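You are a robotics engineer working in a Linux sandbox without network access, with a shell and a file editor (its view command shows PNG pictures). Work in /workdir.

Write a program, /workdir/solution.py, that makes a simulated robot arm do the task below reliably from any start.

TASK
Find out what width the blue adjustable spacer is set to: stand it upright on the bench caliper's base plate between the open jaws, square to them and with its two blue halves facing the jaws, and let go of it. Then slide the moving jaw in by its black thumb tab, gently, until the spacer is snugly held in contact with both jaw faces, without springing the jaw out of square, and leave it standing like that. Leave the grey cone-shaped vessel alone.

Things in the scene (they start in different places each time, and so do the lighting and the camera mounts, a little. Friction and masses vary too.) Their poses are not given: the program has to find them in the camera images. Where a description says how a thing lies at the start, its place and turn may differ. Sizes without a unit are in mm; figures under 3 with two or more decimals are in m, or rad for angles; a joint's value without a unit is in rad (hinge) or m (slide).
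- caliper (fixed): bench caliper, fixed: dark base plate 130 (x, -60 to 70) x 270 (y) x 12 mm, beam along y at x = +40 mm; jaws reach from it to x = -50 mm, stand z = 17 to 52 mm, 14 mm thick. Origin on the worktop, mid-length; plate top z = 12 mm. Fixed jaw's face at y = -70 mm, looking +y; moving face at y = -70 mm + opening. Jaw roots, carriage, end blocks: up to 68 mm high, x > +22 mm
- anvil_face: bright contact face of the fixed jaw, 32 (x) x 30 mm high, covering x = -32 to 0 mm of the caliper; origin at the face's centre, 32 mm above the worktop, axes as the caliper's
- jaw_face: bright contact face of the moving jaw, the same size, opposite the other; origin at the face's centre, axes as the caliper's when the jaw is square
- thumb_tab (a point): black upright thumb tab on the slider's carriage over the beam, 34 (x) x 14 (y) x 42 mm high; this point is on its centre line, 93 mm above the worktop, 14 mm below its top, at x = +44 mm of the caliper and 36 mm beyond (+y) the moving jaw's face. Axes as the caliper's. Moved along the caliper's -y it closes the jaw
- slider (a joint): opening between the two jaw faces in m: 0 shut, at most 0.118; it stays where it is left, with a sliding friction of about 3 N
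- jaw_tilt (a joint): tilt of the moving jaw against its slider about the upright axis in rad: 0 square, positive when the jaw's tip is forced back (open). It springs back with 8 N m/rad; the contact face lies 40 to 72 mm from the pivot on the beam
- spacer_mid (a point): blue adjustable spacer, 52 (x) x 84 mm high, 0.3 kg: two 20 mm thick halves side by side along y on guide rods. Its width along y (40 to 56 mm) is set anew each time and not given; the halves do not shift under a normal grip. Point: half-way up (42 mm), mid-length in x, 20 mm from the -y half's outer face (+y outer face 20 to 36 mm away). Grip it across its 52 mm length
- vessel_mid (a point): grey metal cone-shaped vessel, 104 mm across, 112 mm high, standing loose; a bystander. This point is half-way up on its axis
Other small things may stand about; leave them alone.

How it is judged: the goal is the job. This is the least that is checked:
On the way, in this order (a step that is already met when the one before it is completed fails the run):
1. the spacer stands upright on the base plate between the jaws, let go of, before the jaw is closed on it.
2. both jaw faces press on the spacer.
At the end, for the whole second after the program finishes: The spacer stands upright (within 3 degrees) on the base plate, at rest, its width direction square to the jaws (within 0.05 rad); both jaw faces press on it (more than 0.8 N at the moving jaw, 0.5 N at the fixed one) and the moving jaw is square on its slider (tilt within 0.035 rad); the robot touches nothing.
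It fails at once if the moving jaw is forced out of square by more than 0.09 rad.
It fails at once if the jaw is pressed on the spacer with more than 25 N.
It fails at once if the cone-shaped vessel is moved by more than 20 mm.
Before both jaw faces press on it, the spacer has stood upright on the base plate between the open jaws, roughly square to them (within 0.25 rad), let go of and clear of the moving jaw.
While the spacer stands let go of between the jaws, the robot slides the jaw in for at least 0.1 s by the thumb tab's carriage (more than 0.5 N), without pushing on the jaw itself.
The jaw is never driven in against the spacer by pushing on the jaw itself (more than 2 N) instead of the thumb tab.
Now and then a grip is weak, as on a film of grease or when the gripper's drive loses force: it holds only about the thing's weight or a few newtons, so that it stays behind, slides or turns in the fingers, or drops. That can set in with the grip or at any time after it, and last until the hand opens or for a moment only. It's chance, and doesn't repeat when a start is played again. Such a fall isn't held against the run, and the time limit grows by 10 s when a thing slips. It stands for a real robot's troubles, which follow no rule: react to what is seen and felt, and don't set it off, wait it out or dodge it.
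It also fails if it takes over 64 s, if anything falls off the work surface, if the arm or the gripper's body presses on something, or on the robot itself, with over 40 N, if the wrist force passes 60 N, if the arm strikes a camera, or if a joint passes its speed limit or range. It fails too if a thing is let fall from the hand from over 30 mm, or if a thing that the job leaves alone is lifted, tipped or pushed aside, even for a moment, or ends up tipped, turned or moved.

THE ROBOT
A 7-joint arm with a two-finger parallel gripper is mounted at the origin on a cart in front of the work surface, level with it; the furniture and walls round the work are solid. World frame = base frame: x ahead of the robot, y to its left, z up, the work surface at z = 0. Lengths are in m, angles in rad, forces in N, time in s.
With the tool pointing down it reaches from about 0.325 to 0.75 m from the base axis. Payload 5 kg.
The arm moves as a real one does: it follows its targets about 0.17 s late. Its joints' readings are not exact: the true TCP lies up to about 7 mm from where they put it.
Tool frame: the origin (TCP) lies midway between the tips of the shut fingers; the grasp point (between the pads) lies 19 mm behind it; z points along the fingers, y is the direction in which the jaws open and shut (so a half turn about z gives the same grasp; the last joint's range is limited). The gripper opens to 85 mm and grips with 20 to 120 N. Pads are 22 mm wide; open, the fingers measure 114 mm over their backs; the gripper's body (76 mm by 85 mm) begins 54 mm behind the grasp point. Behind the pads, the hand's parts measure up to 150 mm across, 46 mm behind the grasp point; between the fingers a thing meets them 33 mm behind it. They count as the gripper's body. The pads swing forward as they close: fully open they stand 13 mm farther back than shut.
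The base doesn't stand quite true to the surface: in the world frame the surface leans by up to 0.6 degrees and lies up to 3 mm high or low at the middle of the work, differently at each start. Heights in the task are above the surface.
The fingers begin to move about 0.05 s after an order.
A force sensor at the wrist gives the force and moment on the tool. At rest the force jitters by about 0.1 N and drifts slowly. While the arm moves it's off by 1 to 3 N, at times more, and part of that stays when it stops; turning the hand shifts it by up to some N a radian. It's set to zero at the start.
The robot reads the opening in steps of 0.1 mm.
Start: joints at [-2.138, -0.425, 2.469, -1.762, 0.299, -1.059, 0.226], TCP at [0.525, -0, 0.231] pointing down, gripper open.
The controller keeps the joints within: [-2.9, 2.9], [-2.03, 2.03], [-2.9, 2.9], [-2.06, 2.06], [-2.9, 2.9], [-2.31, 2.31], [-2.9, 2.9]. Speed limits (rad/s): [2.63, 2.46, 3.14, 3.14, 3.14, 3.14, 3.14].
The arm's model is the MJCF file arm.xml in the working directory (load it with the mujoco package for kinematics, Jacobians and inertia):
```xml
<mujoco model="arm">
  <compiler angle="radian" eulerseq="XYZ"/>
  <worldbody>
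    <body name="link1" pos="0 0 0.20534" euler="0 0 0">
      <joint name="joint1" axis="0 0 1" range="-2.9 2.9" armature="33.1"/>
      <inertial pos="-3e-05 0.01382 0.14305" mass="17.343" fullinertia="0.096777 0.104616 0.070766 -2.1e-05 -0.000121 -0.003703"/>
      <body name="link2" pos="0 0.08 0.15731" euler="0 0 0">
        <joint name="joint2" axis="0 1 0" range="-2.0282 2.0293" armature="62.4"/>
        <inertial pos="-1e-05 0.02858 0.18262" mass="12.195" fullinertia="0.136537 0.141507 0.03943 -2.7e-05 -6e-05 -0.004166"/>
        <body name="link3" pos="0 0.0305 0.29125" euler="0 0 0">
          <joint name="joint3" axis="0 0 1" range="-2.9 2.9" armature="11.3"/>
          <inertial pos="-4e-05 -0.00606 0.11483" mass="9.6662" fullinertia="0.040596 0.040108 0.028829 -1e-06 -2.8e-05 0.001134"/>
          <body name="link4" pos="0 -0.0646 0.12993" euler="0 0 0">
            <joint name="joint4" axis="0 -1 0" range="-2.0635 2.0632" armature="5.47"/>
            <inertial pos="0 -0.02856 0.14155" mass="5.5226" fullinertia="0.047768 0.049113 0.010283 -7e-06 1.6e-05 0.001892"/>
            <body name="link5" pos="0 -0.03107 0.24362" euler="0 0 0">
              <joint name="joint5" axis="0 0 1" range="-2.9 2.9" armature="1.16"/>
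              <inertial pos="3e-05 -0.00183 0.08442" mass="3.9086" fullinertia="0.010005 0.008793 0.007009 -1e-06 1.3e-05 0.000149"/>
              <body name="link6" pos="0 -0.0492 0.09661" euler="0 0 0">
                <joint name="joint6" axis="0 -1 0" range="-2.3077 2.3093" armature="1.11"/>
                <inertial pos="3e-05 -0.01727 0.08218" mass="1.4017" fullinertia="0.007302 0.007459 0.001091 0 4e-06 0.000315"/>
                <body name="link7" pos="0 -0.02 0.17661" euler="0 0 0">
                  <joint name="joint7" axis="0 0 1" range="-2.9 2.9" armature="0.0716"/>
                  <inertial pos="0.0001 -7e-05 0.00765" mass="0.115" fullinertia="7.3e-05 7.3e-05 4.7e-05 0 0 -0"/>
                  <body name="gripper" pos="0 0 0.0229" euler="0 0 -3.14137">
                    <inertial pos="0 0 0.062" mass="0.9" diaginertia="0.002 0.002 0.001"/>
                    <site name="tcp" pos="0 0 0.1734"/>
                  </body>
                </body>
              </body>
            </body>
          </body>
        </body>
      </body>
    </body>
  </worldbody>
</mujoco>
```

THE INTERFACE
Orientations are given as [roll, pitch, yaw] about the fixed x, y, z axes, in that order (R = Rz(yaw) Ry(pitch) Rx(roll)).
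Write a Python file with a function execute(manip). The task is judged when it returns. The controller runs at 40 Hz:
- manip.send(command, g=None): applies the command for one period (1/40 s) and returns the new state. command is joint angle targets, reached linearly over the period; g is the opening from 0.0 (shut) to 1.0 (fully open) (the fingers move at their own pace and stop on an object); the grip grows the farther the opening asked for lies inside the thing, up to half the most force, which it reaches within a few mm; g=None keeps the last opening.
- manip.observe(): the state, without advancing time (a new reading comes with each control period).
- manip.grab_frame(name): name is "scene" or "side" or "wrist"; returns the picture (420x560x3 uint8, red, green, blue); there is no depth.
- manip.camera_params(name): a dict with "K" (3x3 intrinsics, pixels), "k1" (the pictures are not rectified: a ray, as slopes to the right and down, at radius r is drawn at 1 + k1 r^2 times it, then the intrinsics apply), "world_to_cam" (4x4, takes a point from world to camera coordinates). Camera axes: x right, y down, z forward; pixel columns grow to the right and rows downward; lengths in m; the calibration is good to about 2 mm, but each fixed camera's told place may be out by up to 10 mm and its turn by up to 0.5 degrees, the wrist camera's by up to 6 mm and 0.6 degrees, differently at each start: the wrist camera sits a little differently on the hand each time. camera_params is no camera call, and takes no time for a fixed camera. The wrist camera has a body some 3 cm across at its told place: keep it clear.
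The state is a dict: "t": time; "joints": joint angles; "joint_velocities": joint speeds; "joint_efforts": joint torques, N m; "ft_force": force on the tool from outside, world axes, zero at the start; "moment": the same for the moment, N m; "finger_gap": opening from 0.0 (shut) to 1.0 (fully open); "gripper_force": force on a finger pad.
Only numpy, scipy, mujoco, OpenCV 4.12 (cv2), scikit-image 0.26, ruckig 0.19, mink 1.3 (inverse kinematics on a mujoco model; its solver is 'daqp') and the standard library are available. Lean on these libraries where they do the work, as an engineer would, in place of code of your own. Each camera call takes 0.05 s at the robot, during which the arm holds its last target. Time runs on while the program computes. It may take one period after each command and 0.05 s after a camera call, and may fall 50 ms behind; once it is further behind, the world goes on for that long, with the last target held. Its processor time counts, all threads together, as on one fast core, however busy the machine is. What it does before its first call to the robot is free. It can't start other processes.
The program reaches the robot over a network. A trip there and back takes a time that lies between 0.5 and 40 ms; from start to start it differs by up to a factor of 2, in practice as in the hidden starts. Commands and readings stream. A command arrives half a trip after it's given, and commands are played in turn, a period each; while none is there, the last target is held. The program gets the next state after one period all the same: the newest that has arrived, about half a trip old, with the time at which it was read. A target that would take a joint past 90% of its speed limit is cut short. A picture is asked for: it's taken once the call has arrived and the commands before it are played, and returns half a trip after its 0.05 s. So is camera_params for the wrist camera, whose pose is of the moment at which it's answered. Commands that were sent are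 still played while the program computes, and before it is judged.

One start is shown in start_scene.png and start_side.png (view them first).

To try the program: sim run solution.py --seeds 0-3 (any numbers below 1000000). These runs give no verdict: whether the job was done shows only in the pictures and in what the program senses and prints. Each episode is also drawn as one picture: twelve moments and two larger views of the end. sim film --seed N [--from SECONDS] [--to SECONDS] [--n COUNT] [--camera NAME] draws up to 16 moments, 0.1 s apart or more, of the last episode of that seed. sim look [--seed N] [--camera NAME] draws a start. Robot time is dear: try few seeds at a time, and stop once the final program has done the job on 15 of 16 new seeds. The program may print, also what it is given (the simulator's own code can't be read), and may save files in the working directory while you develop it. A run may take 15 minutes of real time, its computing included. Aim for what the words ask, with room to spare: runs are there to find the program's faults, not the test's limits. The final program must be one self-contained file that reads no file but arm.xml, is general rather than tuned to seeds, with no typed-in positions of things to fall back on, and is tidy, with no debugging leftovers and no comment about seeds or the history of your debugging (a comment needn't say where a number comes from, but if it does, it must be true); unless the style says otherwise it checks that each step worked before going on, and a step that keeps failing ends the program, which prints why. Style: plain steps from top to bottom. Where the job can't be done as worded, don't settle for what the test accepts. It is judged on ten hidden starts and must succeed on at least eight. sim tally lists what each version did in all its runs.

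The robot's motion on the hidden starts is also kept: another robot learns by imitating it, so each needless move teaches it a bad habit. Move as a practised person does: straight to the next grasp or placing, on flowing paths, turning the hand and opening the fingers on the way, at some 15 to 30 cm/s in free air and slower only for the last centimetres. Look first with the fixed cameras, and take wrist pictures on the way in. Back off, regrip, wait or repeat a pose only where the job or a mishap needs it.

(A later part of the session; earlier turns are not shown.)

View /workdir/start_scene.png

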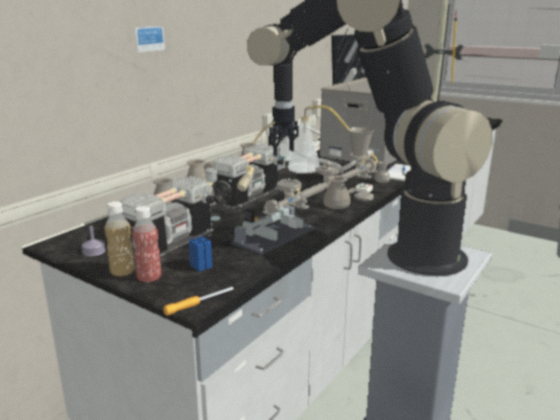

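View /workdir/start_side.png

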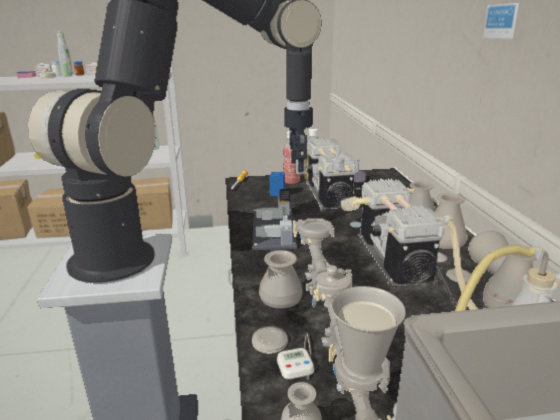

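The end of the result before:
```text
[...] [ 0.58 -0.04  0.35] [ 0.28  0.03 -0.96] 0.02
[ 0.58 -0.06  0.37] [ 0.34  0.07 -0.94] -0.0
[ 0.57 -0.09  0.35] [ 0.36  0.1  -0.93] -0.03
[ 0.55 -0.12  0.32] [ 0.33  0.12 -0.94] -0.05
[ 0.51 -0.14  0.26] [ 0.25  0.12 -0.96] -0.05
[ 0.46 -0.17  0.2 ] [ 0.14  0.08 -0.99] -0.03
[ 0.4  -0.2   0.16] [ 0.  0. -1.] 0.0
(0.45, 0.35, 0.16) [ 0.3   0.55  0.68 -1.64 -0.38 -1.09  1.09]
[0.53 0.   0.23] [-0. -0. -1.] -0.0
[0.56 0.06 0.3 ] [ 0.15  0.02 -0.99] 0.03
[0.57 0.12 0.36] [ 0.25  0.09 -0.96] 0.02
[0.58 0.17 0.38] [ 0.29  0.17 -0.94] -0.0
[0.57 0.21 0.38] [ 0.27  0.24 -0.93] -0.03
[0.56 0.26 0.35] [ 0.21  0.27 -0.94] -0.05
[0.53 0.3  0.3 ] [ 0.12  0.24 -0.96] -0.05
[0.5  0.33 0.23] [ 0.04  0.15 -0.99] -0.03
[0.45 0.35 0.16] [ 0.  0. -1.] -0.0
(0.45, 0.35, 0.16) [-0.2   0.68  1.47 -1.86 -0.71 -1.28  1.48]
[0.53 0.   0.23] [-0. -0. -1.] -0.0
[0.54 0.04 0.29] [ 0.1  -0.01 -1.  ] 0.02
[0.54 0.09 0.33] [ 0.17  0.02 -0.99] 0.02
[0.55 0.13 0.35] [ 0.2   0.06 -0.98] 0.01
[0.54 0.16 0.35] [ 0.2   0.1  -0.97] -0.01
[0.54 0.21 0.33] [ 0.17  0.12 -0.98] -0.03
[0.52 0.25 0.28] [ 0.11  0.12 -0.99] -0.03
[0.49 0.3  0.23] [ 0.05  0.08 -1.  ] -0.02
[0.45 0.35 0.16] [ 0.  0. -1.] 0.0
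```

```bash
cd /workdir; python -c "
import cv2,numpy as np,pickle
s,l=pickle.load(open('data/p1.pkl','rb'))
im=[x['im'][...,::-1] for x in s if x['name']=='wrist']
g=lambda a,f:cv2.resize((255*(a/255.)**0.6).astype(np.uint8),None,fx=f,fy=f,interpolation=cv2.INTER_CUBIC)
cv2.imwrite('a.png',np.vstack([g(im[1][50:270,70:550],3.5),g(im[7][60:280,80:560],3.5)]))
cv2.imwrite('b.png',np.hstack([g(im[3][:,190:410],3.5),g(im[6][:,180:400],3.5)]))
cv2.imwrite('c.png',np.vstack([g(im[9][130:420,80:560],3),g(im[10][130:420,80:560],3)]))
"
```

View /workdir/a.png

View /workdir/b.png

View /workdir/c.png

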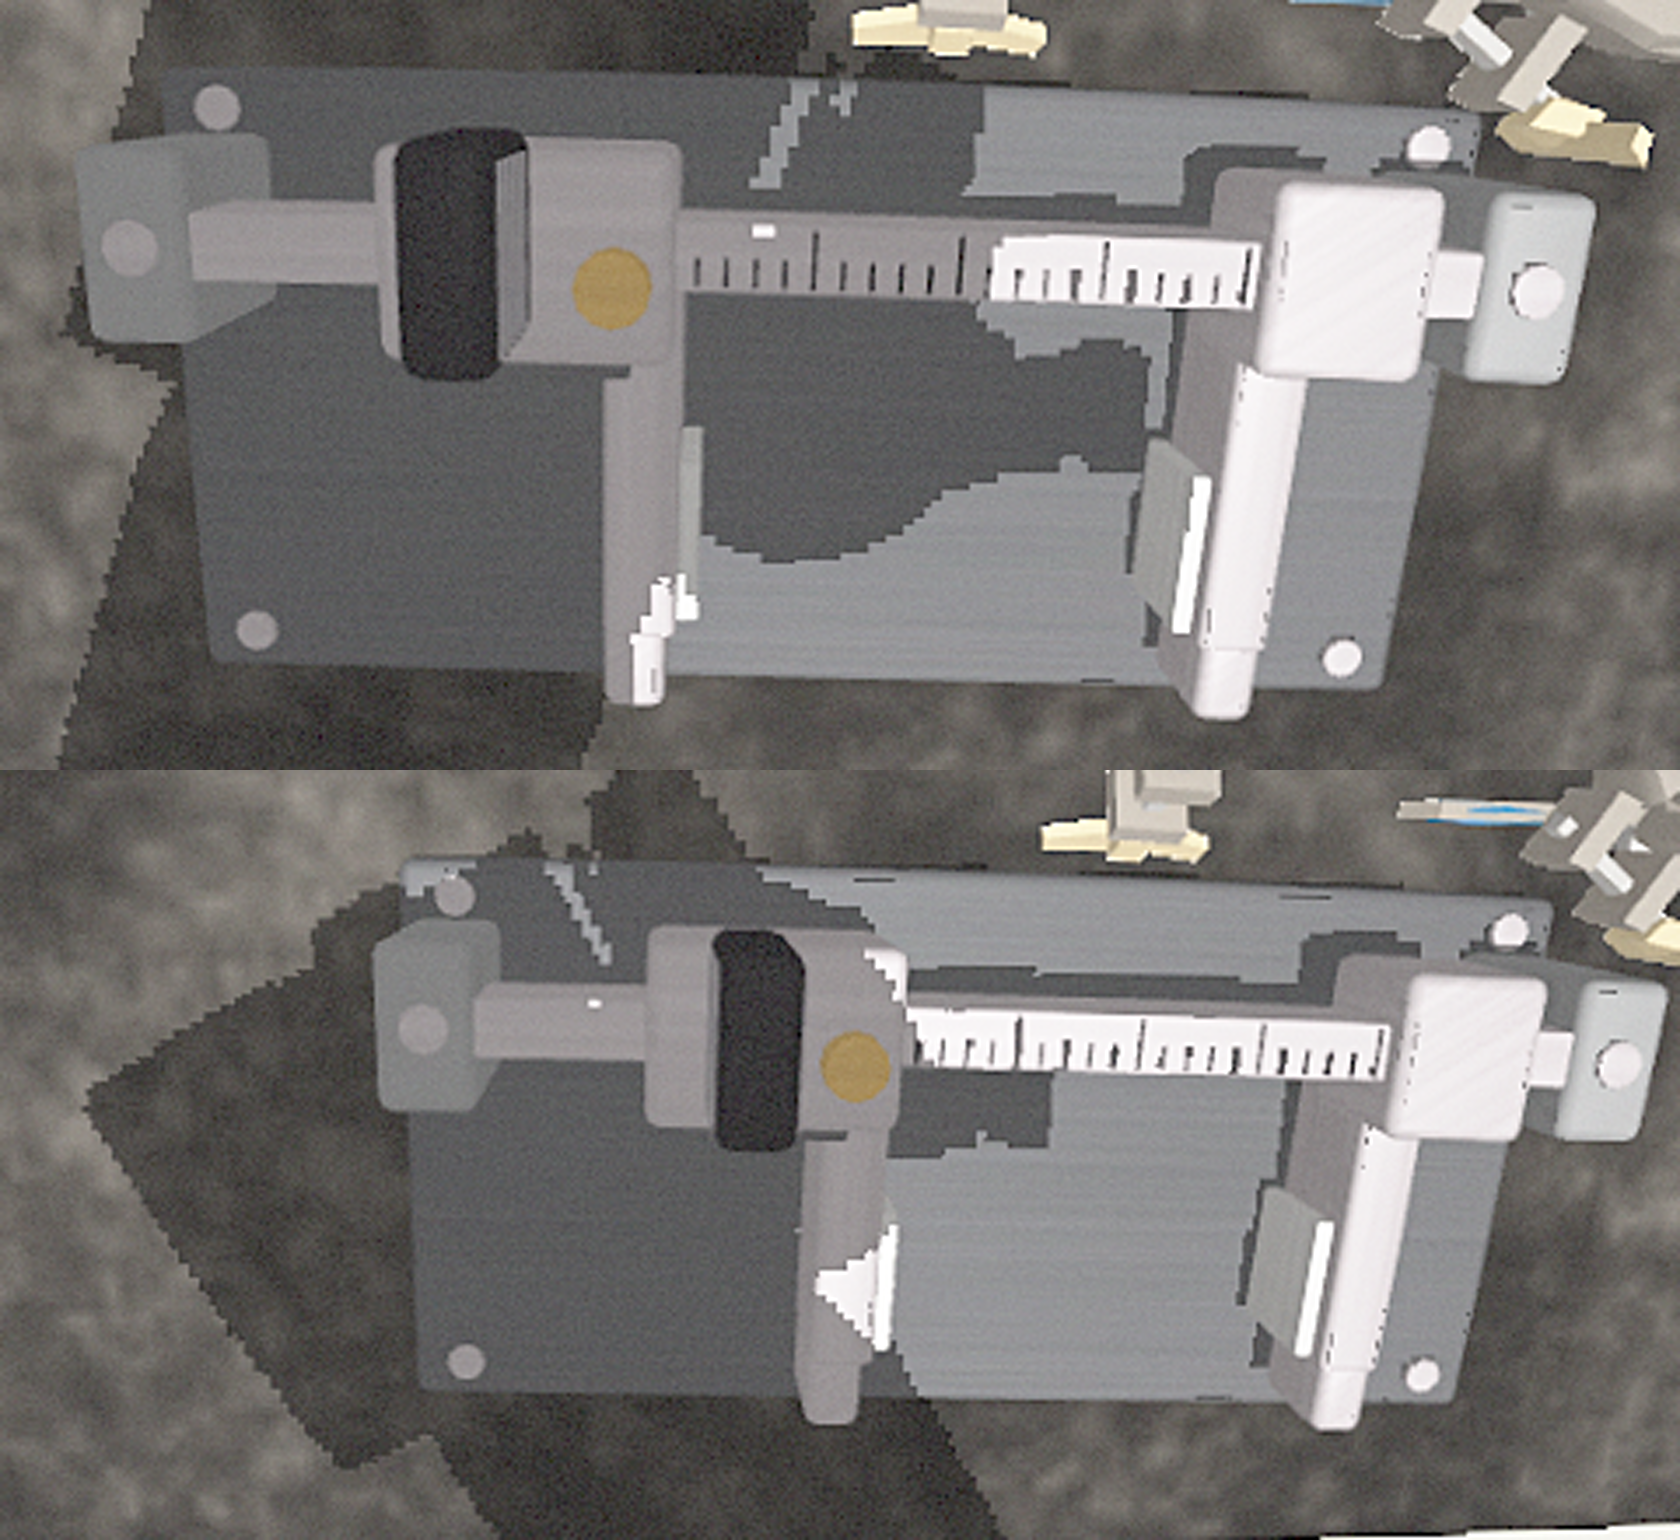

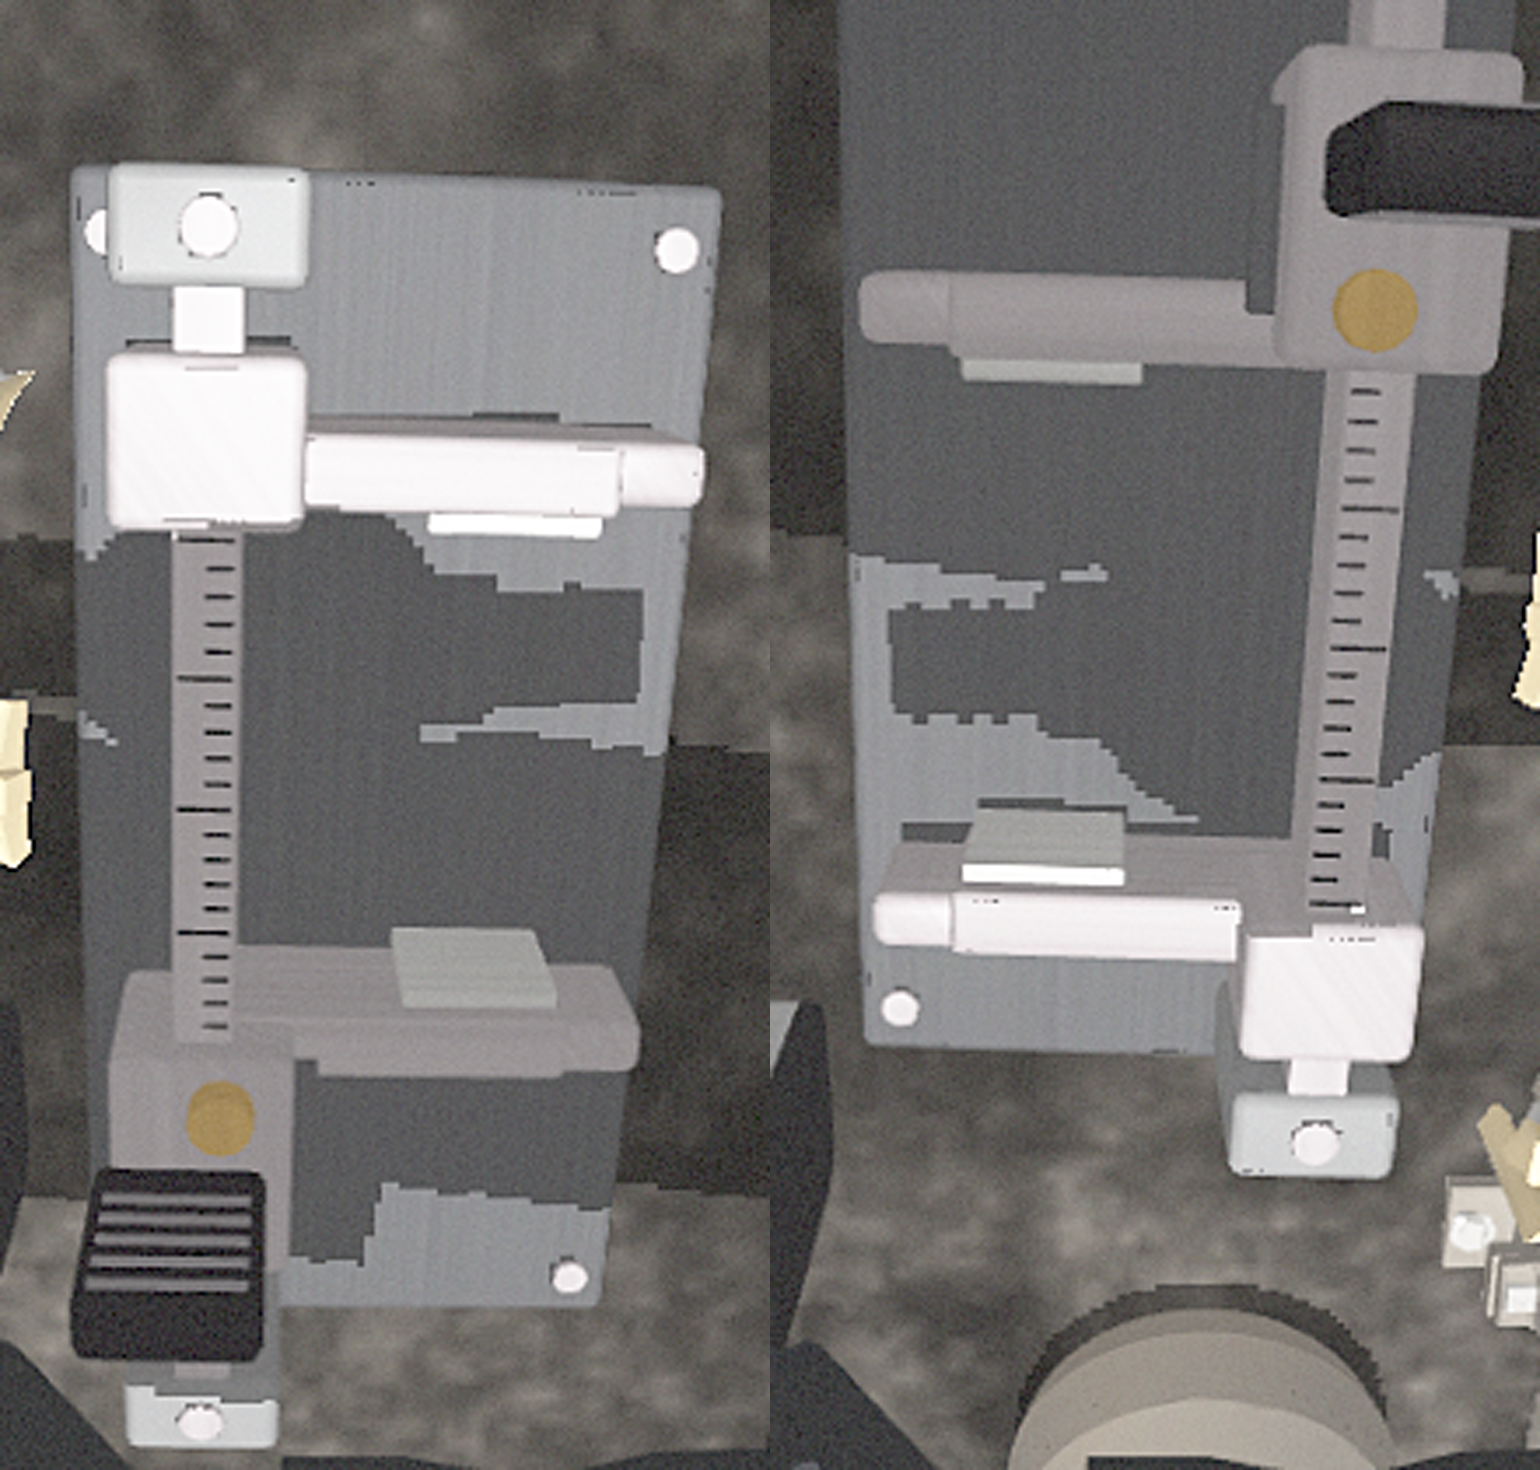

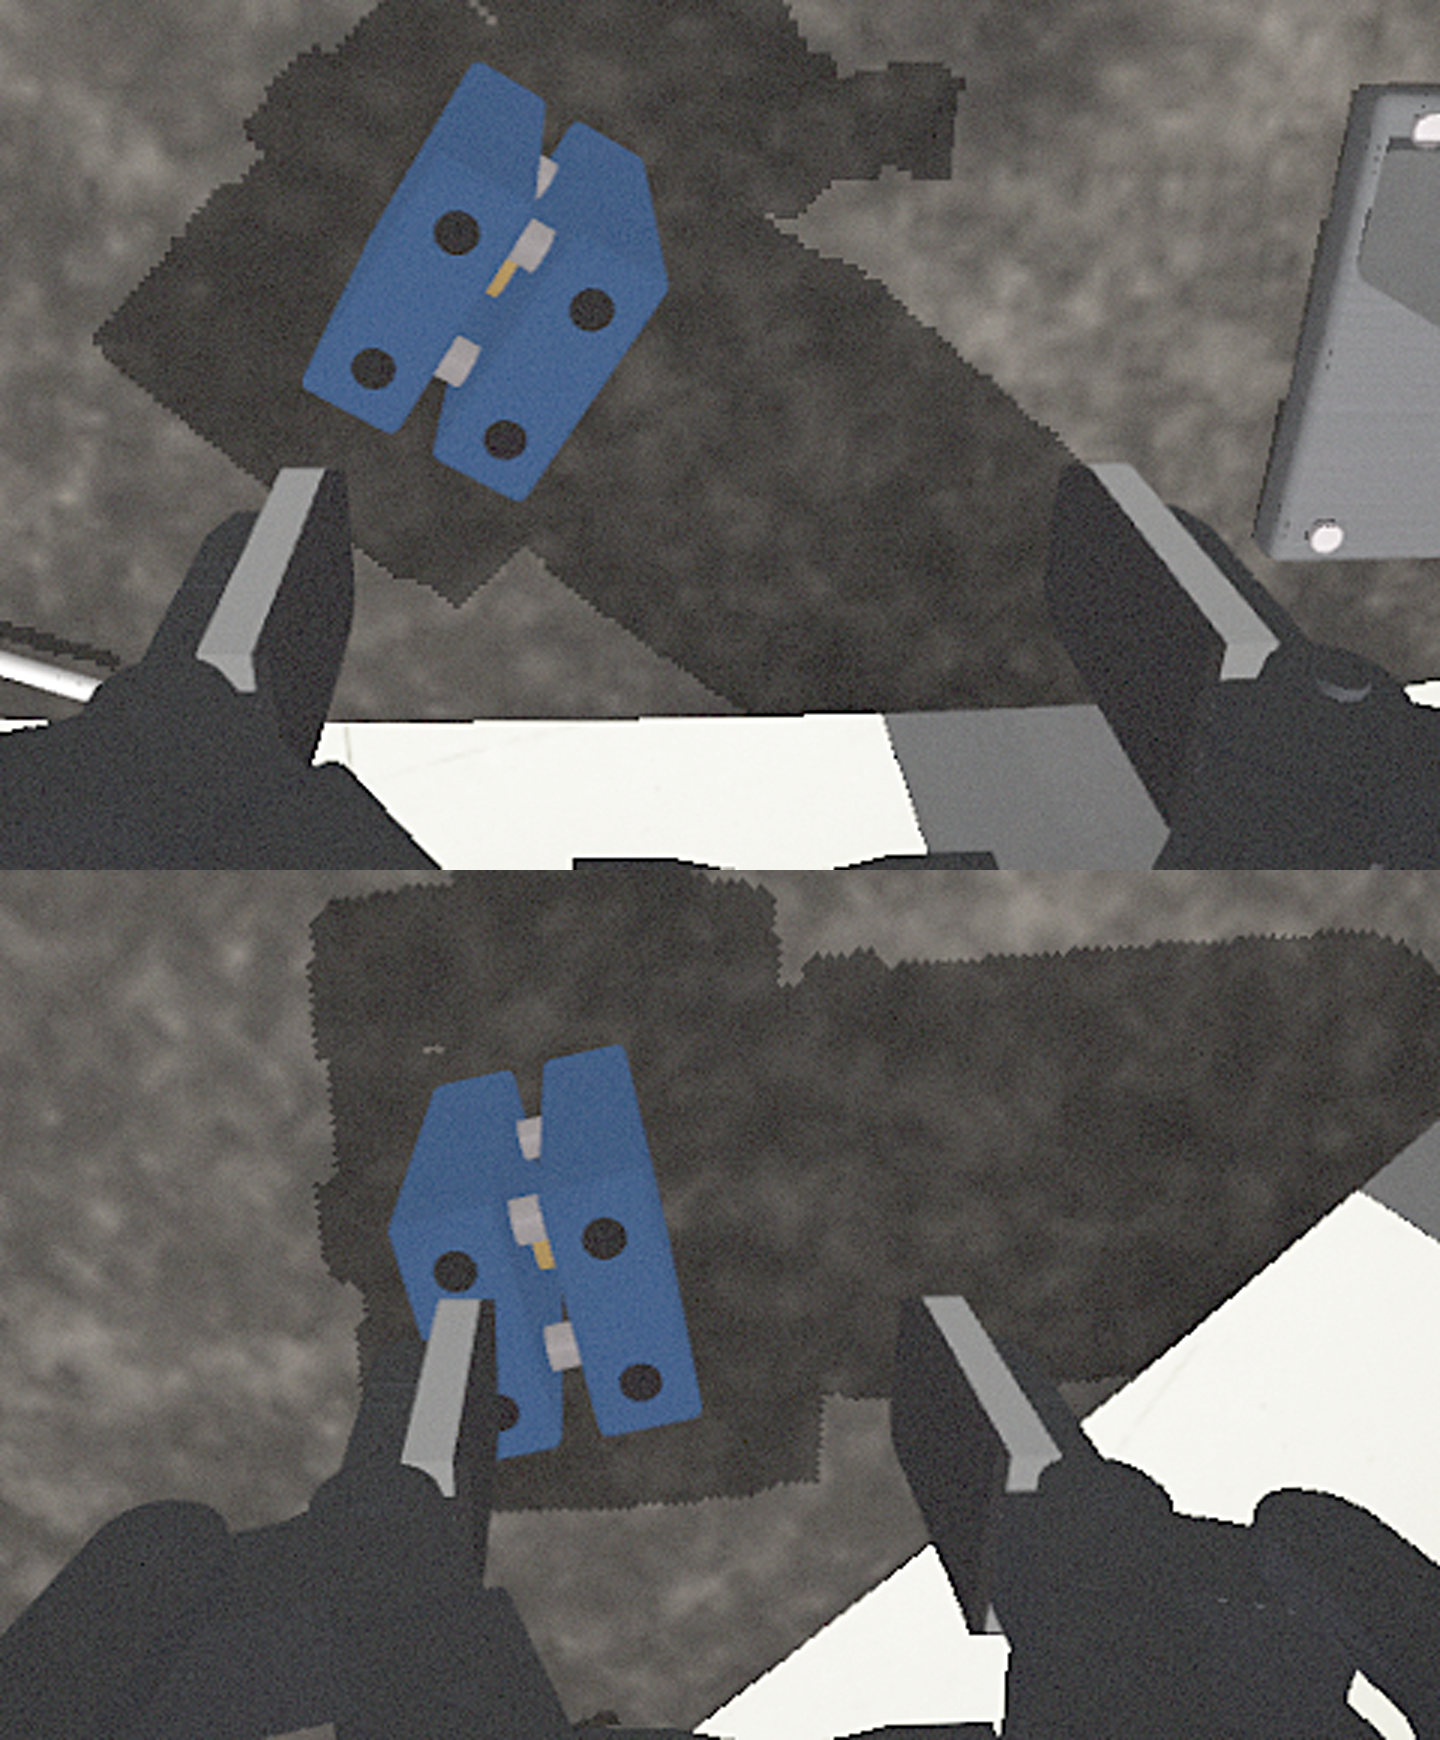

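```bash
cd /workdir; cat > dev/tri.py <<'E'
import numpy as np,pickle,cv2
from scipy.optimize import least_squares
from scipy.spatial.transform import Rotation as Rot
np.set_printoptions(precision=1,suppress=True,linewidth=200)
s,l=pickle.load(open('data/p1.pkl','rb'))
W=[x for x in s if x['name']=='wrist']
for x in s[:3]: print(x['p']['K'].tolist(),x['p']['k1'])
def proj(p,M,X):
    c=M[:3,:3]@X+M[:3,3];u=c[:2]/c[2];u=u*(1+p['k1']*u@u);return p['K'][:2,:2]@u+p['K'][:2,2]
f={1:lambda u,v:(70+(u+.5)/3.5-.5,50+(v+.5)/3.5-.5),7:lambda u,v:(80+(u+.5)/3.5-.5,60+(v-770+.5)/3.5-.5),3:lambda u,v:(190+(u+.5)/3.5-.5,(v+.5)/3.5-.5),6:lambda u,v:(180+(u-770+.5)/3.5-.5,(v+.5)/3.5-.5)}
obs={'pA':{1:(208,661),7:(418,1390),3:(601,1306)},'pB':{1:(1383,689),7:(1454,1402),3:(722,187),6:(864,1048)},'pC':{1:(1481,112),7:(1553,905),3:(70,166)},'pD':{1:(163,71),7:(401,862)},
'sA':{1:(257,630),7:(466,1361),3:(569,1278)},'sB':{1:(1342,658),7:(1422,1375),3:(677,250),6:(900,1009)},'sC':{1:(1429,146),7:(1509,930)},'sD':{1:(216,106),7:(454,896)},
'e-':{1:(1538,292),7:(1618,1064),3:(208,226),6:(1316,1144)},'e+':{1:(129,248),7:(422,1028),3:(199,1422)},
'knob':{1:(611,290),7:(855,1068),3:(220,1122),6:(1375,310)},
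'root1':{1:(1280,183),7:(1410,976),3:(107,529),6:(1425,932)},'root2':{1:(1445,188),7:(1546,979),3:(107,353),6:(1413,1063)},'root3':{1:(1420,382),7:(1519,1142),3:(307,357),6:(1238,1060)},'root4':{1:(1254,378),7:(1385,1138),3:(304,531),6:(1247,930)},
'end1':{1:(1495,194),7:(1588,982),3:(108,284),6:(1400,1096)},'end3':{1:(1563,385),7:(1636,1142),3:(309,168),6:(1229,1176)},
'face1':{1:(1211,478),7:(1333,1222),3:(428,515),6:(1124,884)},'face2':{1:(1172,632),7:(1294,1353),3:(600,537),6:(963,865)},
'faceb':{1:(1153,440),7:(1267,1190),6:(1124,812)},
'jaw1':{1:(1264,650),7:(1372,1370),3:(622,438),6:(952,951)},'jaw2':{1:(1200,647),7:(1322,1367),3:(618,517),6:(952,893)},'tip1':{1:(1249,719),7:(1356,1431),3:(704,448),6:(873,942)},
'tick0':{1:(1246,301),7:(1378,1076),3:(233,541),6:(1309,903)},'tick1':{1:(1104,297),7:(1260,1074),3:(232,680),6:(1320,779)},'tick3':{1:(814,288),7:(1018,1066),3:(228,933),6:(1343,508)},
'beam1':{1:(1428,317),7:(1533,1087),3:(244,352),6:(1288,1062)},'beam2':{1:(1435,252),7:(1540,1032),3:(173,352),6:(1349,1063)},
'car1':{1:(682,143),7:(908,953),3:(110,1045),6:(1497,376)},'car2':{1:(670,366),7:(897,1132),3:(294,1048),6:(1275,370)},'car3':{1:(378,360),7:(645,1126),6:(1298,45)},
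'mface':{1:(703,428),7:(897,1228),3:(405,990),6:(1141,381)},'mtip':{1:(606,703),7:(803,1423),3:(637,1071),6:(860,272)},
'tab1':{1:(398,380),7:(716,1150),3:(262,1361)},'tab2':{1:(396,145),7:(714,933),3:(70,1358)}}
fix={'pA':(-60,135,12),'pB':(-60,-135,12),'pC':(70,-135,12),'pD':(70,135,12)}
free=[k for k in obs if k not in fix];V=[1,7,3,6]
def T(v): M=np.eye(4);M[:3,:3]=Rot.from_rotvec(v[:3]).as_matrix();M[:3,3]=v[3:];return M
def res(x):
    r=[];P=dict(zip(free,x[30:].reshape(-1,3)));P.update({k:np.array(v)/1000 for k,v in fix.items()})
    for i,v in enumerate(V):
        M=T(x[6+6*i:12+6*i])@W[v]['p']['world_to_cam']@T(x[:6])
        r+=list(x[6+6*i:12+6*i]/[.01,.01,.01,.006,.006,.006])
        for k in obs:
            if v in obs[k]: r+=list((proj(W[v]['p'],M,P[k])-f[v](*obs[k][v]))/.4)
    return np.array(r)
x0=np.r_[0,0,0,.45,.03,0,np.zeros(24),np.tile([0,0,.04],len(free))]
o=least_squares(res,x0,loss='soft_l1');print(o.cost,o.x[:30].reshape(-1,6)*1000)
for k,p in zip(free,o.x[30:].reshape(-1,3)): print(k,p*1000)
def tri(L):
    def r(X): return np.concatenate([proj(v['p'],v['p']['world_to_cam'],X)-u for v,u in L])
    o=least_squares(r,[.5,0,.05]);return o.x*1000,o.fun
print('handle1',tri([(W[0],(270,179)),(W[1],(341,60)),(W[3],(193,224)),(W[6],(285,178))]))
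print('handle2',tri([(W[1],(521,88)),(W[3],(184,122)),(W[6],(275,335))]))
print('lid',tri([(W[0],(414,137)),(W[3],(72,68))]))
print('bottle',tri([(s[0],(143,203)),(s[1],(290,131))]))
E
python dev/tri.py; python -c "
import cv2,numpy as np,pickle
s,l=pickle.load(open('data/p1.pkl','rb'))
cv2.imwrite('a.png',np.vstack([cv2.resize(s[0]['im'][120:320,20:420,::-1],None,fx=4,fy=4,interpolation=cv2.INTER_CUBIC),cv2.resize(s[1]['im'][110:350,120:520,::-1],None,fx=4,fy=4,interpolation=cv2.INTER_CUBIC)]))"
```

View /workdir/a.png

```text
[[518.7263737226564, 0.0, 275.457808856478], [0.0, 518.7263737226564, 206.2232704855228], [0.0, 0.0, 1.0]] 0.011980681557075438
[[441.6887536967331, 0.0, 274.67404341480403], [0.0, 441.6887536967331, 208.26078568662672], [0.0, 0.0, 1.0]] -0.02109762207421754
[[404.5916081393822, 0.0, 275.82705693715064], [0.0, 404.5916081393822, 206.5857854241013], [0.0, 0.0, 1.0]] -0.08585482605877634
155.66594106134391 [[ 12.5  -6.9 -23.7 445.4  40.7  -3.1]
 [  1.4 -18.   -5.9   0.3  -0.1  -3.2]
 [ -5.7   1.5   0.9  -0.3  -1.5   0.9]
 [ -0.4  -3.2  -1.    1.2  -1.9  -0.4]
 [-15.1  -0.2   1.   -1.   -2.2   0.5]]
sA [-49.7 122.6  16.4]
sB [ -50.7 -122.4   15.5]
sC [  62.2 -123.7   14.4]
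sD [ 62.8 122.2  18.6]
e- [  39.6 -122.4   65.5]
e+ [ 40.2 122.4  66.1]
knob [35.7 38.6 76. ]
root1 [ 56.  -72.5  68. ]
root2 [  56.4 -101.8   67. ]
root3 [  22.9 -102.1   67.7]
root4 [ 22.7 -72.9  67.3]
end1 [  56.  -112.8   63.6]
end3 [  23.  -132.    63.3]
face1 [ -0.2 -73.4  50. ]
face2 [-32.2 -70.2  49.3]
faceb [ -0.2 -70.1  21.3]
jaw1 [-34.5 -88.5  51.3]
jaw2 [-33.8 -74.7  53.5]
tip1 [-49.9 -87.3  51.2]
tick0 [ 35.  -70.4  64. ]
tick1 [ 34.8 -45.3  64.2]
tick3 [35.   4.7 64. ]
beam1 [  33.7 -102.6   66.7]
beam2 [  45.3 -102.3   66.6]
car1 [58.5 28.3 66.2]
car2 [21.6 28.2 66.2]
car3 [22.  78.5 69.1]
mface [-0.4 24.  49.3]
mtip [-50.1  41.8  49.9]
tab1 [ 26.8  66.4 108.5]
tab2 [ 60.6  67.  107.9]
handle1 (array([503.4,  17.9, -13.9]), array([  1.6,   2.4,  -1.9,  31.2,  37.3, -25.9,  71.9, -18.3]))
handle2 (array([493.4, -67.3,  83.6]), array([ -9.7,  30.9,  39.9, -23.3,  86.4, -12.7]))
lid (array([565.8, -83.1,  98.9]), array([ 3.2, -1.3,  1.3,  2. ]))
bottle (array([604.8, 559.1, 202.6]), array([ 0.4,  0.8,  0.7, -1.1]))
```

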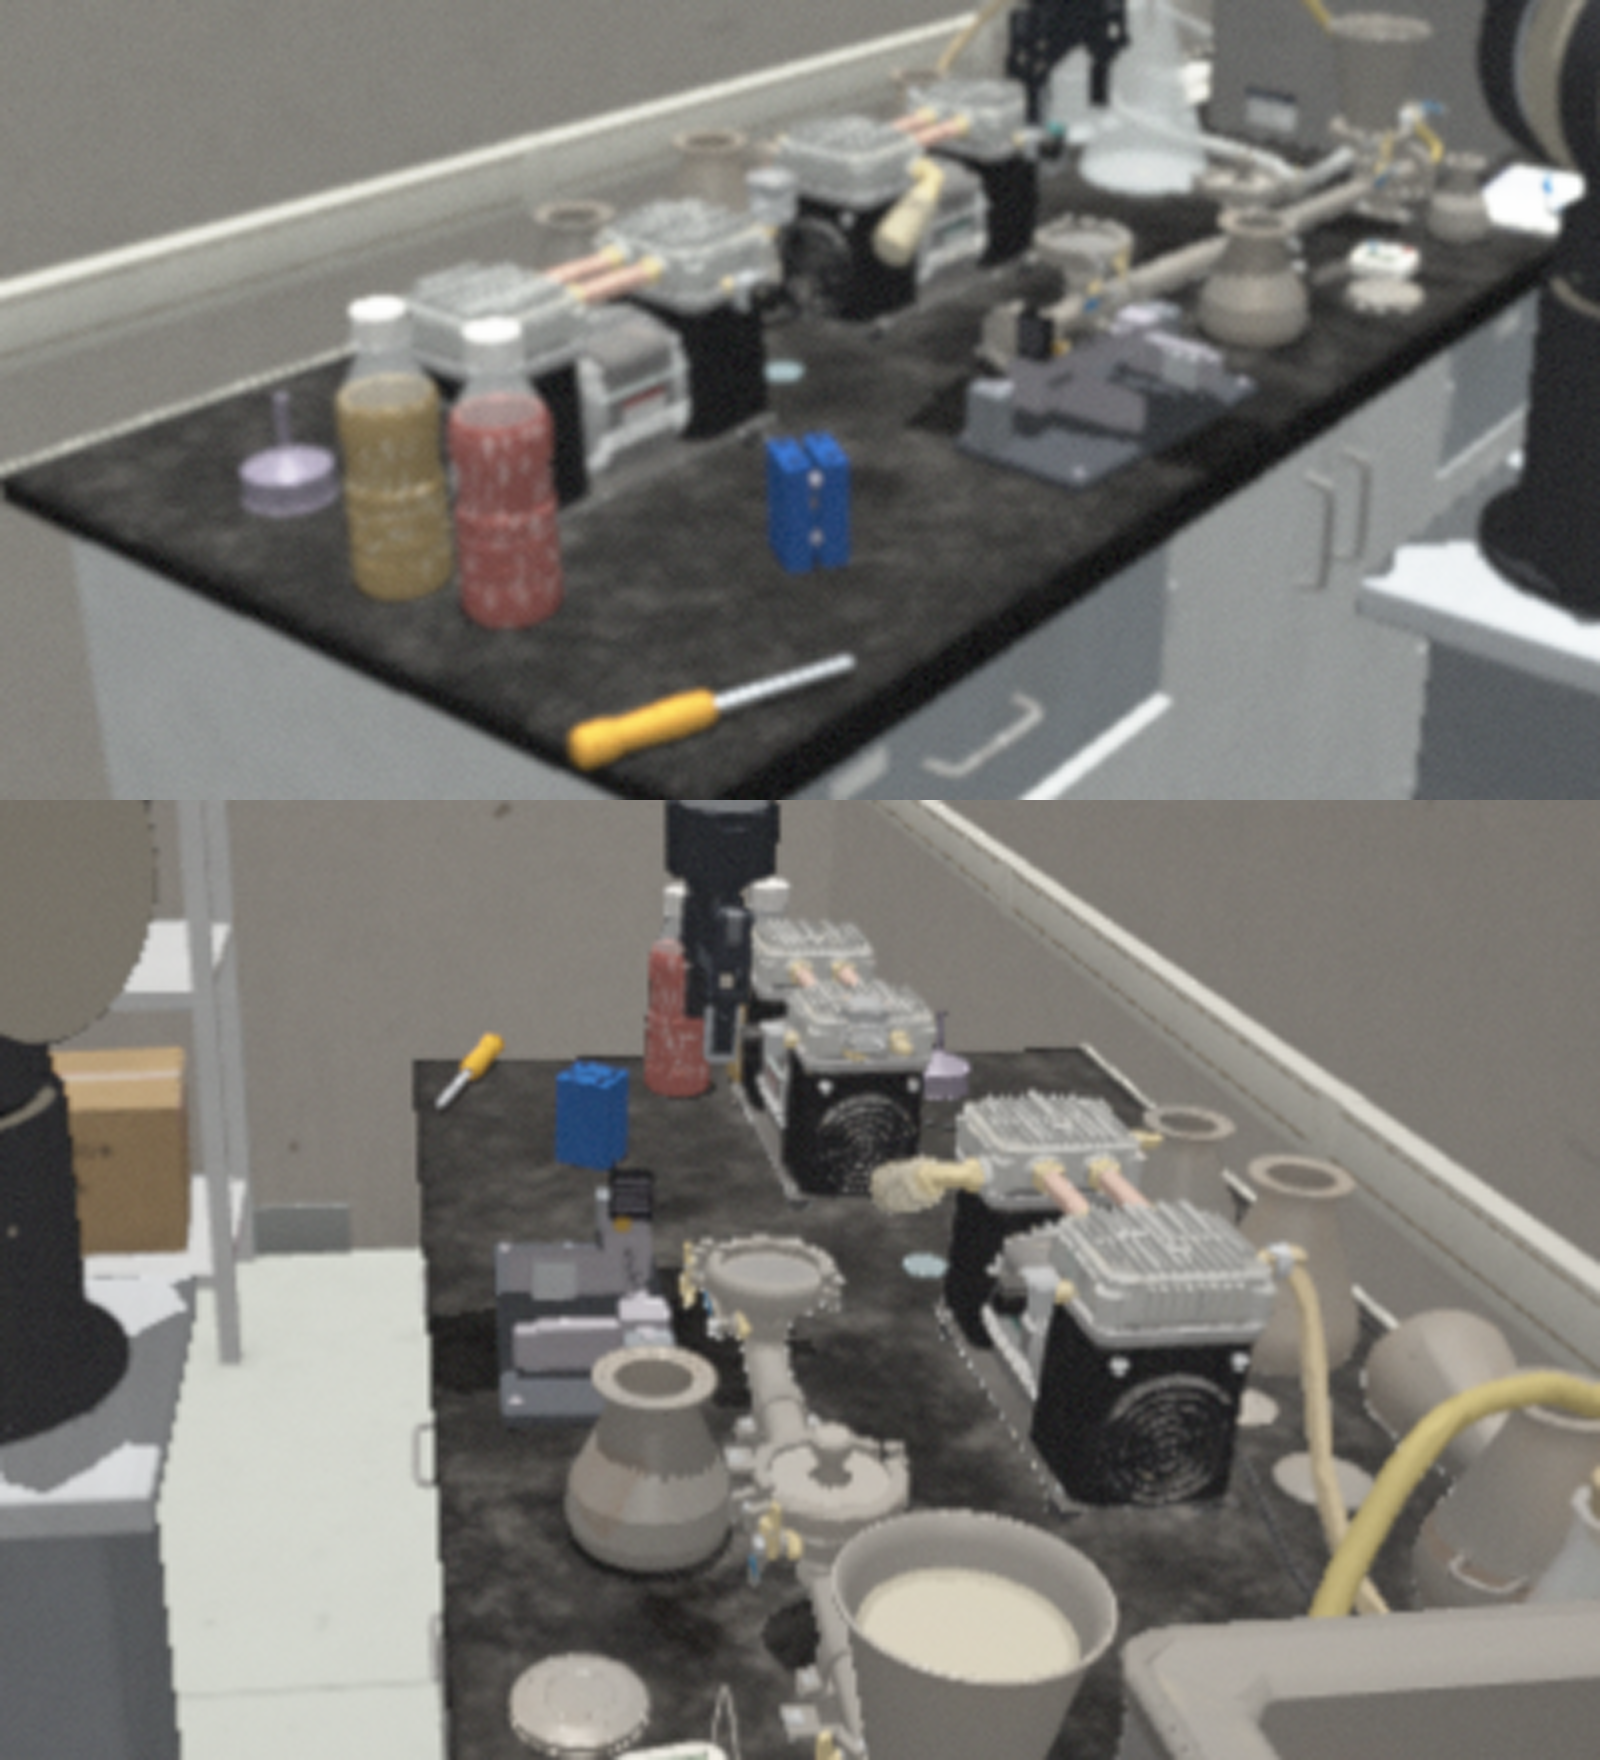

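```bash
cd /workdir; python -c "import matplotlib; print(matplotlib.__version__)"; python -c "
import numpy as np,pickle
np.set_printoptions(precision=2,suppress=True,linewidth=200)
s,l=pickle.load(open('data/p1.pkl','rb'))
for x in l:
    if 12<x['t']<17: print(round(x['t'],3),x['cmd'][:3]*1000,(x['T'][:3,3]-x['cmd'][:3])*1000,x['ft_force'],round(x['finger_gap'],3)) if int(x['t']*40)%2==0 else 0
"
```

```text
12.058 [450.01 100.01 200.  ] [-3.38 -3.37 -1.81] [-0.18 -0.24 -0.64] 1.0
12.108 [450.35 100.35 200.  ] [-3.42 -3.39 -1.64] [-0.05 -0.12 -0.51] 1.0
12.158 [451.49 101.63 200.  ] [-4.29 -4.54 -1.47] [-0.   -0.21 -0.73] 1.0
12.208 [453.12 104.46 200.  ] [-5.81 -7.29 -1.49] [-0.08 -0.17 -0.33] 1.0
12.258 [454.79 109.26 200.  ] [ -7.84 -11.85  -1.98] [ 0.1  -0.32 -0.02] 1.0
12.308 [456.47 116.06 200.  ] [ -9.48 -17.43  -2.47] [-0.95 -0.98 -0.73] 1.0
12.358 [458.14 124.86 200.  ] [ -9.53 -22.77  -2.12] [-0.59 -1.05 -0.79] 1.0
12.408 [459.81 135.46 200.  ] [ -8.27 -27.92  -1.29] [ 0.03 -0.94 -0.25] 1.0
12.458 [461.49 147.28 200.  ] [ -6.84 -32.87  -0.62] [ 0.18 -0.9  -0.84] 1.0
12.508 [463.16 159.69 200.  ] [ -6.25 -37.1   -0.5 ] [-0.   -0.66 -0.25] 1.0
12.558 [464.83 172.19 200.  ] [ -6.21 -40.14  -0.7 ] [ 0.99 -0.77 -0.39] 1.0
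12.608 [466.51 184.69 200.  ] [ -6.23 -41.86  -0.94] [-0.06 -0.93 -0.96] 1.0
12.658 [468.18 197.19 200.  ] [ -6.24 -42.59  -1.15] [-0.46 -0.56  0.11] 1.0
12.708 [469.85 209.69 200.  ] [ -6.26 -42.82  -1.33] [ 0.46  0.8  -0.44] 1.0
12.758 [471.53 222.19 200.  ] [ -6.3  -42.88  -1.49] [ 0.1  -0.67 -0.83] 1.0
12.808 [473.2  234.69 200.  ] [ -6.32 -42.92  -1.62] [-0.08 -0.16  0.03] 1.0
12.858 [474.88 247.19 200.  ] [ -6.32 -42.96  -1.72] [-0.67 -0.03 -0.97] 1.0
12.908 [476.55 259.69 200.  ] [ -6.3  -43.01  -1.8 ] [ 1.06  0.02 -0.87] 1.0
12.958 [478.22 272.19 200.  ] [ -6.26 -43.05  -1.85] [ 0.77 -0.11 -0.43] 1.0
13.008 [479.9  284.69 200.  ] [ -6.22 -43.06  -1.89] [ 0.18  0.15 -0.42] 1.0
13.058 [481.57 297.12 200.  ] [ -6.19 -43.01  -1.94] [-0.01 -0.57  0.12] 1.0
13.108 [483.24 309.03 200.  ] [ -6.16 -42.42  -1.99] [-0.56 -0.51 -0.51] 1.0
13.158 [484.92 319.78 200.  ] [ -6.14 -40.72  -2.06] [ 0.06  0.06 -0.73] 1.0
13.208 [486.59 328.78 200.  ] [ -6.14 -37.52  -2.22] [-0.81  0.56 -0.56] 1.0
13.258 [488.26 335.78 200.  ] [ -6.21 -32.98  -2.53] [-1.17 -0.65 -1.15] 1.0
13.308 [489.94 340.78 200.  ] [ -6.35 -27.59  -3.05] [-0.72 -0.12  0.03] 1.0
13.358 [491.58 343.8  200.  ] [ -6.52 -21.79  -3.73] [0.18 0.27 0.22] 1.0
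13.408 [492.8  345.21 200.  ] [ -6.26 -16.17  -4.45] [-0.19  0.2  -0.13] 1.0
13.458 [493.2  345.61 200.  ] [ -5.18 -11.44  -5.1 ] [ 0.28  0.54 -0.21] 1.0
13.508 [493.23 345.64 200.  ] [-3.8  -8.12 -5.58] [ 0.43  0.83 -0.88] 1.0
13.558 [493.23 345.64 200.  ] [-2.55 -6.14 -5.56] [-0.19  0.2  -1.47] 1.0
13.608 [493.23 345.64 200.  ] [-1.53 -4.92 -4.81] [ 0.04 -0.24 -1.64] 1.0
13.658 [493.23 345.64 200.  ] [-0.78 -3.94 -3.47] [ 0.22 -0.09 -0.44] 1.0
13.708 [493.23 345.64 200.  ] [-0.33 -2.9  -1.86] [-0.15 -0.29 -0.64] 1.0
13.758 [493.23 345.64 200.  ] [-0.14 -1.79 -0.31] [-0.76 -0.56  0.04] 1.0
13.808 [493.23 345.64 200.  ] [-0.08 -0.84  0.9 ] [-0.46 -0.41  0.11] 1.0
13.858 [493.23 345.64 200.  ] [-0.09 -0.2   1.57] [-0.14 -0.41 -0.34] 1.0
13.908 [493.23 345.64 200.  ] [-0.16  0.17  1.71] [-0.05 -0.11 -0.5 ] 1.0
14.017 [493.23 345.64 199.9 ] [-0.39  0.43  1.21] [-0.13  0.06 -0.22] 1.0
14.067 [493.23 345.64 199.17] [-0.48  0.42  1.49] [-0.64  0.11 -0.4 ] 1.0
14.117 [493.23 345.64 197.19] [-0.49  0.26  3.01] [-0.38  0.15 -0.54] 1.0
14.167 [493.23 345.64 193.39] [-0.53  0.12  6.31] [-0.49 -0.04 -0.4 ] 1.0
14.217 [493.23 345.64 187.66] [-0.14  0.48 11.22] [-0.12  0.04  0.09] 1.0
14.267 [493.23 345.64 180.49] [ 0.51  0.82 16.5 ] [-0.3   0.05 -0.01] 1.0
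14.317 [493.23 345.64 172.51] [ 0.71  1.   21.02] [ 0.14 -0.06  0.31] 1.0
14.367 [493.23 345.64 164.34] [ 0.55  1.11 24.04] [ 0.16 -0.45  0.45] 1.0
14.417 [493.23 345.64 156.6 ] [ 0.39  1.04 25.17] [ 0.07 -0.05  0.21] 1.0
14.467 [493.23 345.64 149.91] [ 0.22  0.78 24.19] [-0.04  0.43  0.25] 1.0
14.517 [493.23 345.64 144.9 ] [ 0.04  0.35 21.08] [-0.38  0.34 -0.29] 1.0
14.567 [493.23 345.64 141.86] [-0.15 -0.21 16.19] [ 0.01 -0.73 -0.54] 1.0
14.617 [493.23 345.64 140.44] [-0.37 -0.85 10.52] [ 0.04 -0.83 -1.15] 1.0
14.667 [493.23 345.64 140.02] [-0.53 -1.45  5.3 ] [ 0.14 -0.18 -1.31] 1.0
14.717 [493.23 345.64 140.  ] [-0.56 -1.83  1.55] [-0.76 -0.16 -0.88] 1.0
14.767 [493.23 345.64 140.  ] [-0.45 -1.83 -0.36] [-0.47 -0.22 -1.18] 1.0
14.817 [493.23 345.64 140.  ] [-0.23 -1.43 -0.78] [-0.26 -0.49 -0.66] 1.0
14.867 [493.23 345.64 140.  ] [ 0.02 -0.79 -0.34] [-0.28 -0.46 -0.57] 1.0
14.917 [493.23 345.64 140.  ] [ 0.17 -0.12  0.44] [-0.36 -0.52 -0.72] 1.0
14.967 [493.23 345.64 140.  ] [0.24 0.48 1.2 ] [-0.44  0.13 -0.51] 1.0
15.017 [493.23 345.64 140.  ] [0.22 0.87 1.69] [-0.5  -0.43 -0.53] 1.0
15.067 [493.23 345.64 140.  ] [0.15 1.04 1.82] [-0.44 -0.46 -0.53] 1.0
15.117 [493.23 345.64 140.  ] [0.06 1.02 1.68] [-0.17 -0.43 -0.45] 1.0
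15.217 [493.23 345.64 140.  ] [-0.12  0.77  1.08] [-0.3  -0.38 -0.34] 1.0
15.267 [493.23 345.64 140.  ] [-0.19  0.6   0.71] [-0.27 -0.31 -0.33] 0.934
15.317 [493.23 345.64 140.  ] [-0.19  0.41  0.39] [-0.37 -0.11 -0.46] 0.857
15.367 [493.23 345.64 140.  ] [-0.16  0.23  0.15] [ 0.16 -0.15 -0.28] 0.776
15.417 [493.23 345.64 140.  ] [-0.15  0.13 -0.01] [ 0.12 -0.09 -0.6 ] 0.691
15.467 [493.23 345.64 140.  ] [-0.13  0.07 -0.07] [ 0.06 -0.22 -0.89] 0.611
15.517 [493.23 345.64 140.  ] [-0.13  0.06 -0.1 ] [ 0.49 -0.13 -0.67] 0.601
15.567 [493.23 345.64 140.  ] [-0.13  0.04 -0.11] [ 0.1  -0.51 -0.56] 0.599
15.617 [493.23 345.64 140.  ] [-0.13  0.04 -0.13] [ 0.49  0.44 -0.13] 0.599
15.667 [493.23 345.64 140.  ] [-0.12  0.03 -0.14] [ 1.04  0.38 -0.14] 0.599
15.717 [493.23 345.64 140.  ] [-0.12  0.02 -0.15] [ 0.68 -0.48 -0.64] 0.599
15.767 [493.23 345.64 140.  ] [-0.13  0.01 -0.16] [ 0.14 -0.29 -1.  ] 0.599
15.817 [493.23 345.64 140.  ] [-0.14  0.02 -0.18] [-0.47 -0.42 -0.69] 0.599
15.867 [493.23 345.64 140.  ] [-0.13  0.01 -0.18] [ 0.   -0.51 -0.87] 0.599
15.917 [493.23 345.64 140.  ] [-0.14  0.   -0.2 ] [-0.03 -0.43 -0.8 ] 0.599
15.967 [493.23 345.64 140.  ] [-0.14  0.   -0.21] [ 0.59 -1.07 -0.63] 0.599
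16.017 [493.23 345.64 140.  ] [-0.14  0.01 -0.21] [-0.32 -0.99 -1.02] 0.599
16.067 [493.23 345.64 140.  ] [-0.14 -0.   -0.22] [-0.69 -0.56 -1.46] 0.599
16.117 [493.23 345.64 140.  ] [-0.14 -0.01 -0.23] [-0.59 -0.33 -0.76] 0.599
16.167 [493.23 345.64 140.  ] [-0.14 -0.01 -0.23] [-0.02 -0.44 -0.47] 0.599
16.217 [493.23 345.64 140.  ] [-0.13 -0.02 -0.24] [ 0.27 -0.47 -0.  ] 0.599
16.267 [493.23 345.64 140.  ] [-0.13 -0.03 -0.25] [-0.01 -0.22  0.13] 0.599
16.317 [493.23 345.64 140.  ] [-0.1  -0.04 -0.24] [ 0.05 -0.48 -0.2 ] 0.599
16.367 [493.23 345.64 140.  ] [-0.08 -0.06 -0.24] [-0.05 -0.5  -0.18] 0.599
16.417 [493.23 345.64 140.  ] [-0.08 -0.07 -0.24] [-0.25 -0.52 -0.13] 0.599
16.467 [493.23 345.64 140.  ] [-0.07 -0.08 -0.25] [-0.08 -0.46 -0.2 ] 0.599
16.517 [493.23 345.64 140.  ] [-0.05 -0.09 -0.25] [-0.11 -0.47 -0.28] 0.599
16.567 [493.23 345.64 140.  ] [-0.04 -0.08 -0.23] [ 0.02 -0.42 -0.25] 0.599
16.65 [493.23 345.64 140.  ] [-0.03 -0.05 -0.16] [-0.15 -0.44 -0.25] 0.599
16.7 [493.23 345.64 140.  ] [-0.02 -0.04 -0.11] [-0.11 -0.48 -0.35] 0.571
16.75 [493.23 345.64 140.  ] [-0.01 -0.01 -0.06] [-0.1  -0.57 -0.53] 0.489
16.8 [493.23 345.64 140.  ] [-0.    0.01 -0.01] [-0.08 -0.43 -0.77] 0.4
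16.85 [493.23 345.64 140.  ] [0.   0.01 0.01] [-0.07 -0.38 -0.94] 0.312
16.9 [493.23 345.64 140.  ] [-0.01  0.01  0.01] [-0.21 -0.01 -0.54] 0.226
16.95 [493.23 345.64 140.  ] [-0.    0.01  0.01] [-0.23  0.09 -0.2 ] 0.137
Traceback (most recent call last):
  File "<string>", line 1, in <module>
    import matplotlib; print(matplotlib.__version__)
    ^^^^^^^^^^^^^^^^^
ModuleNotFoundError: No module named 'matplotlib'
```

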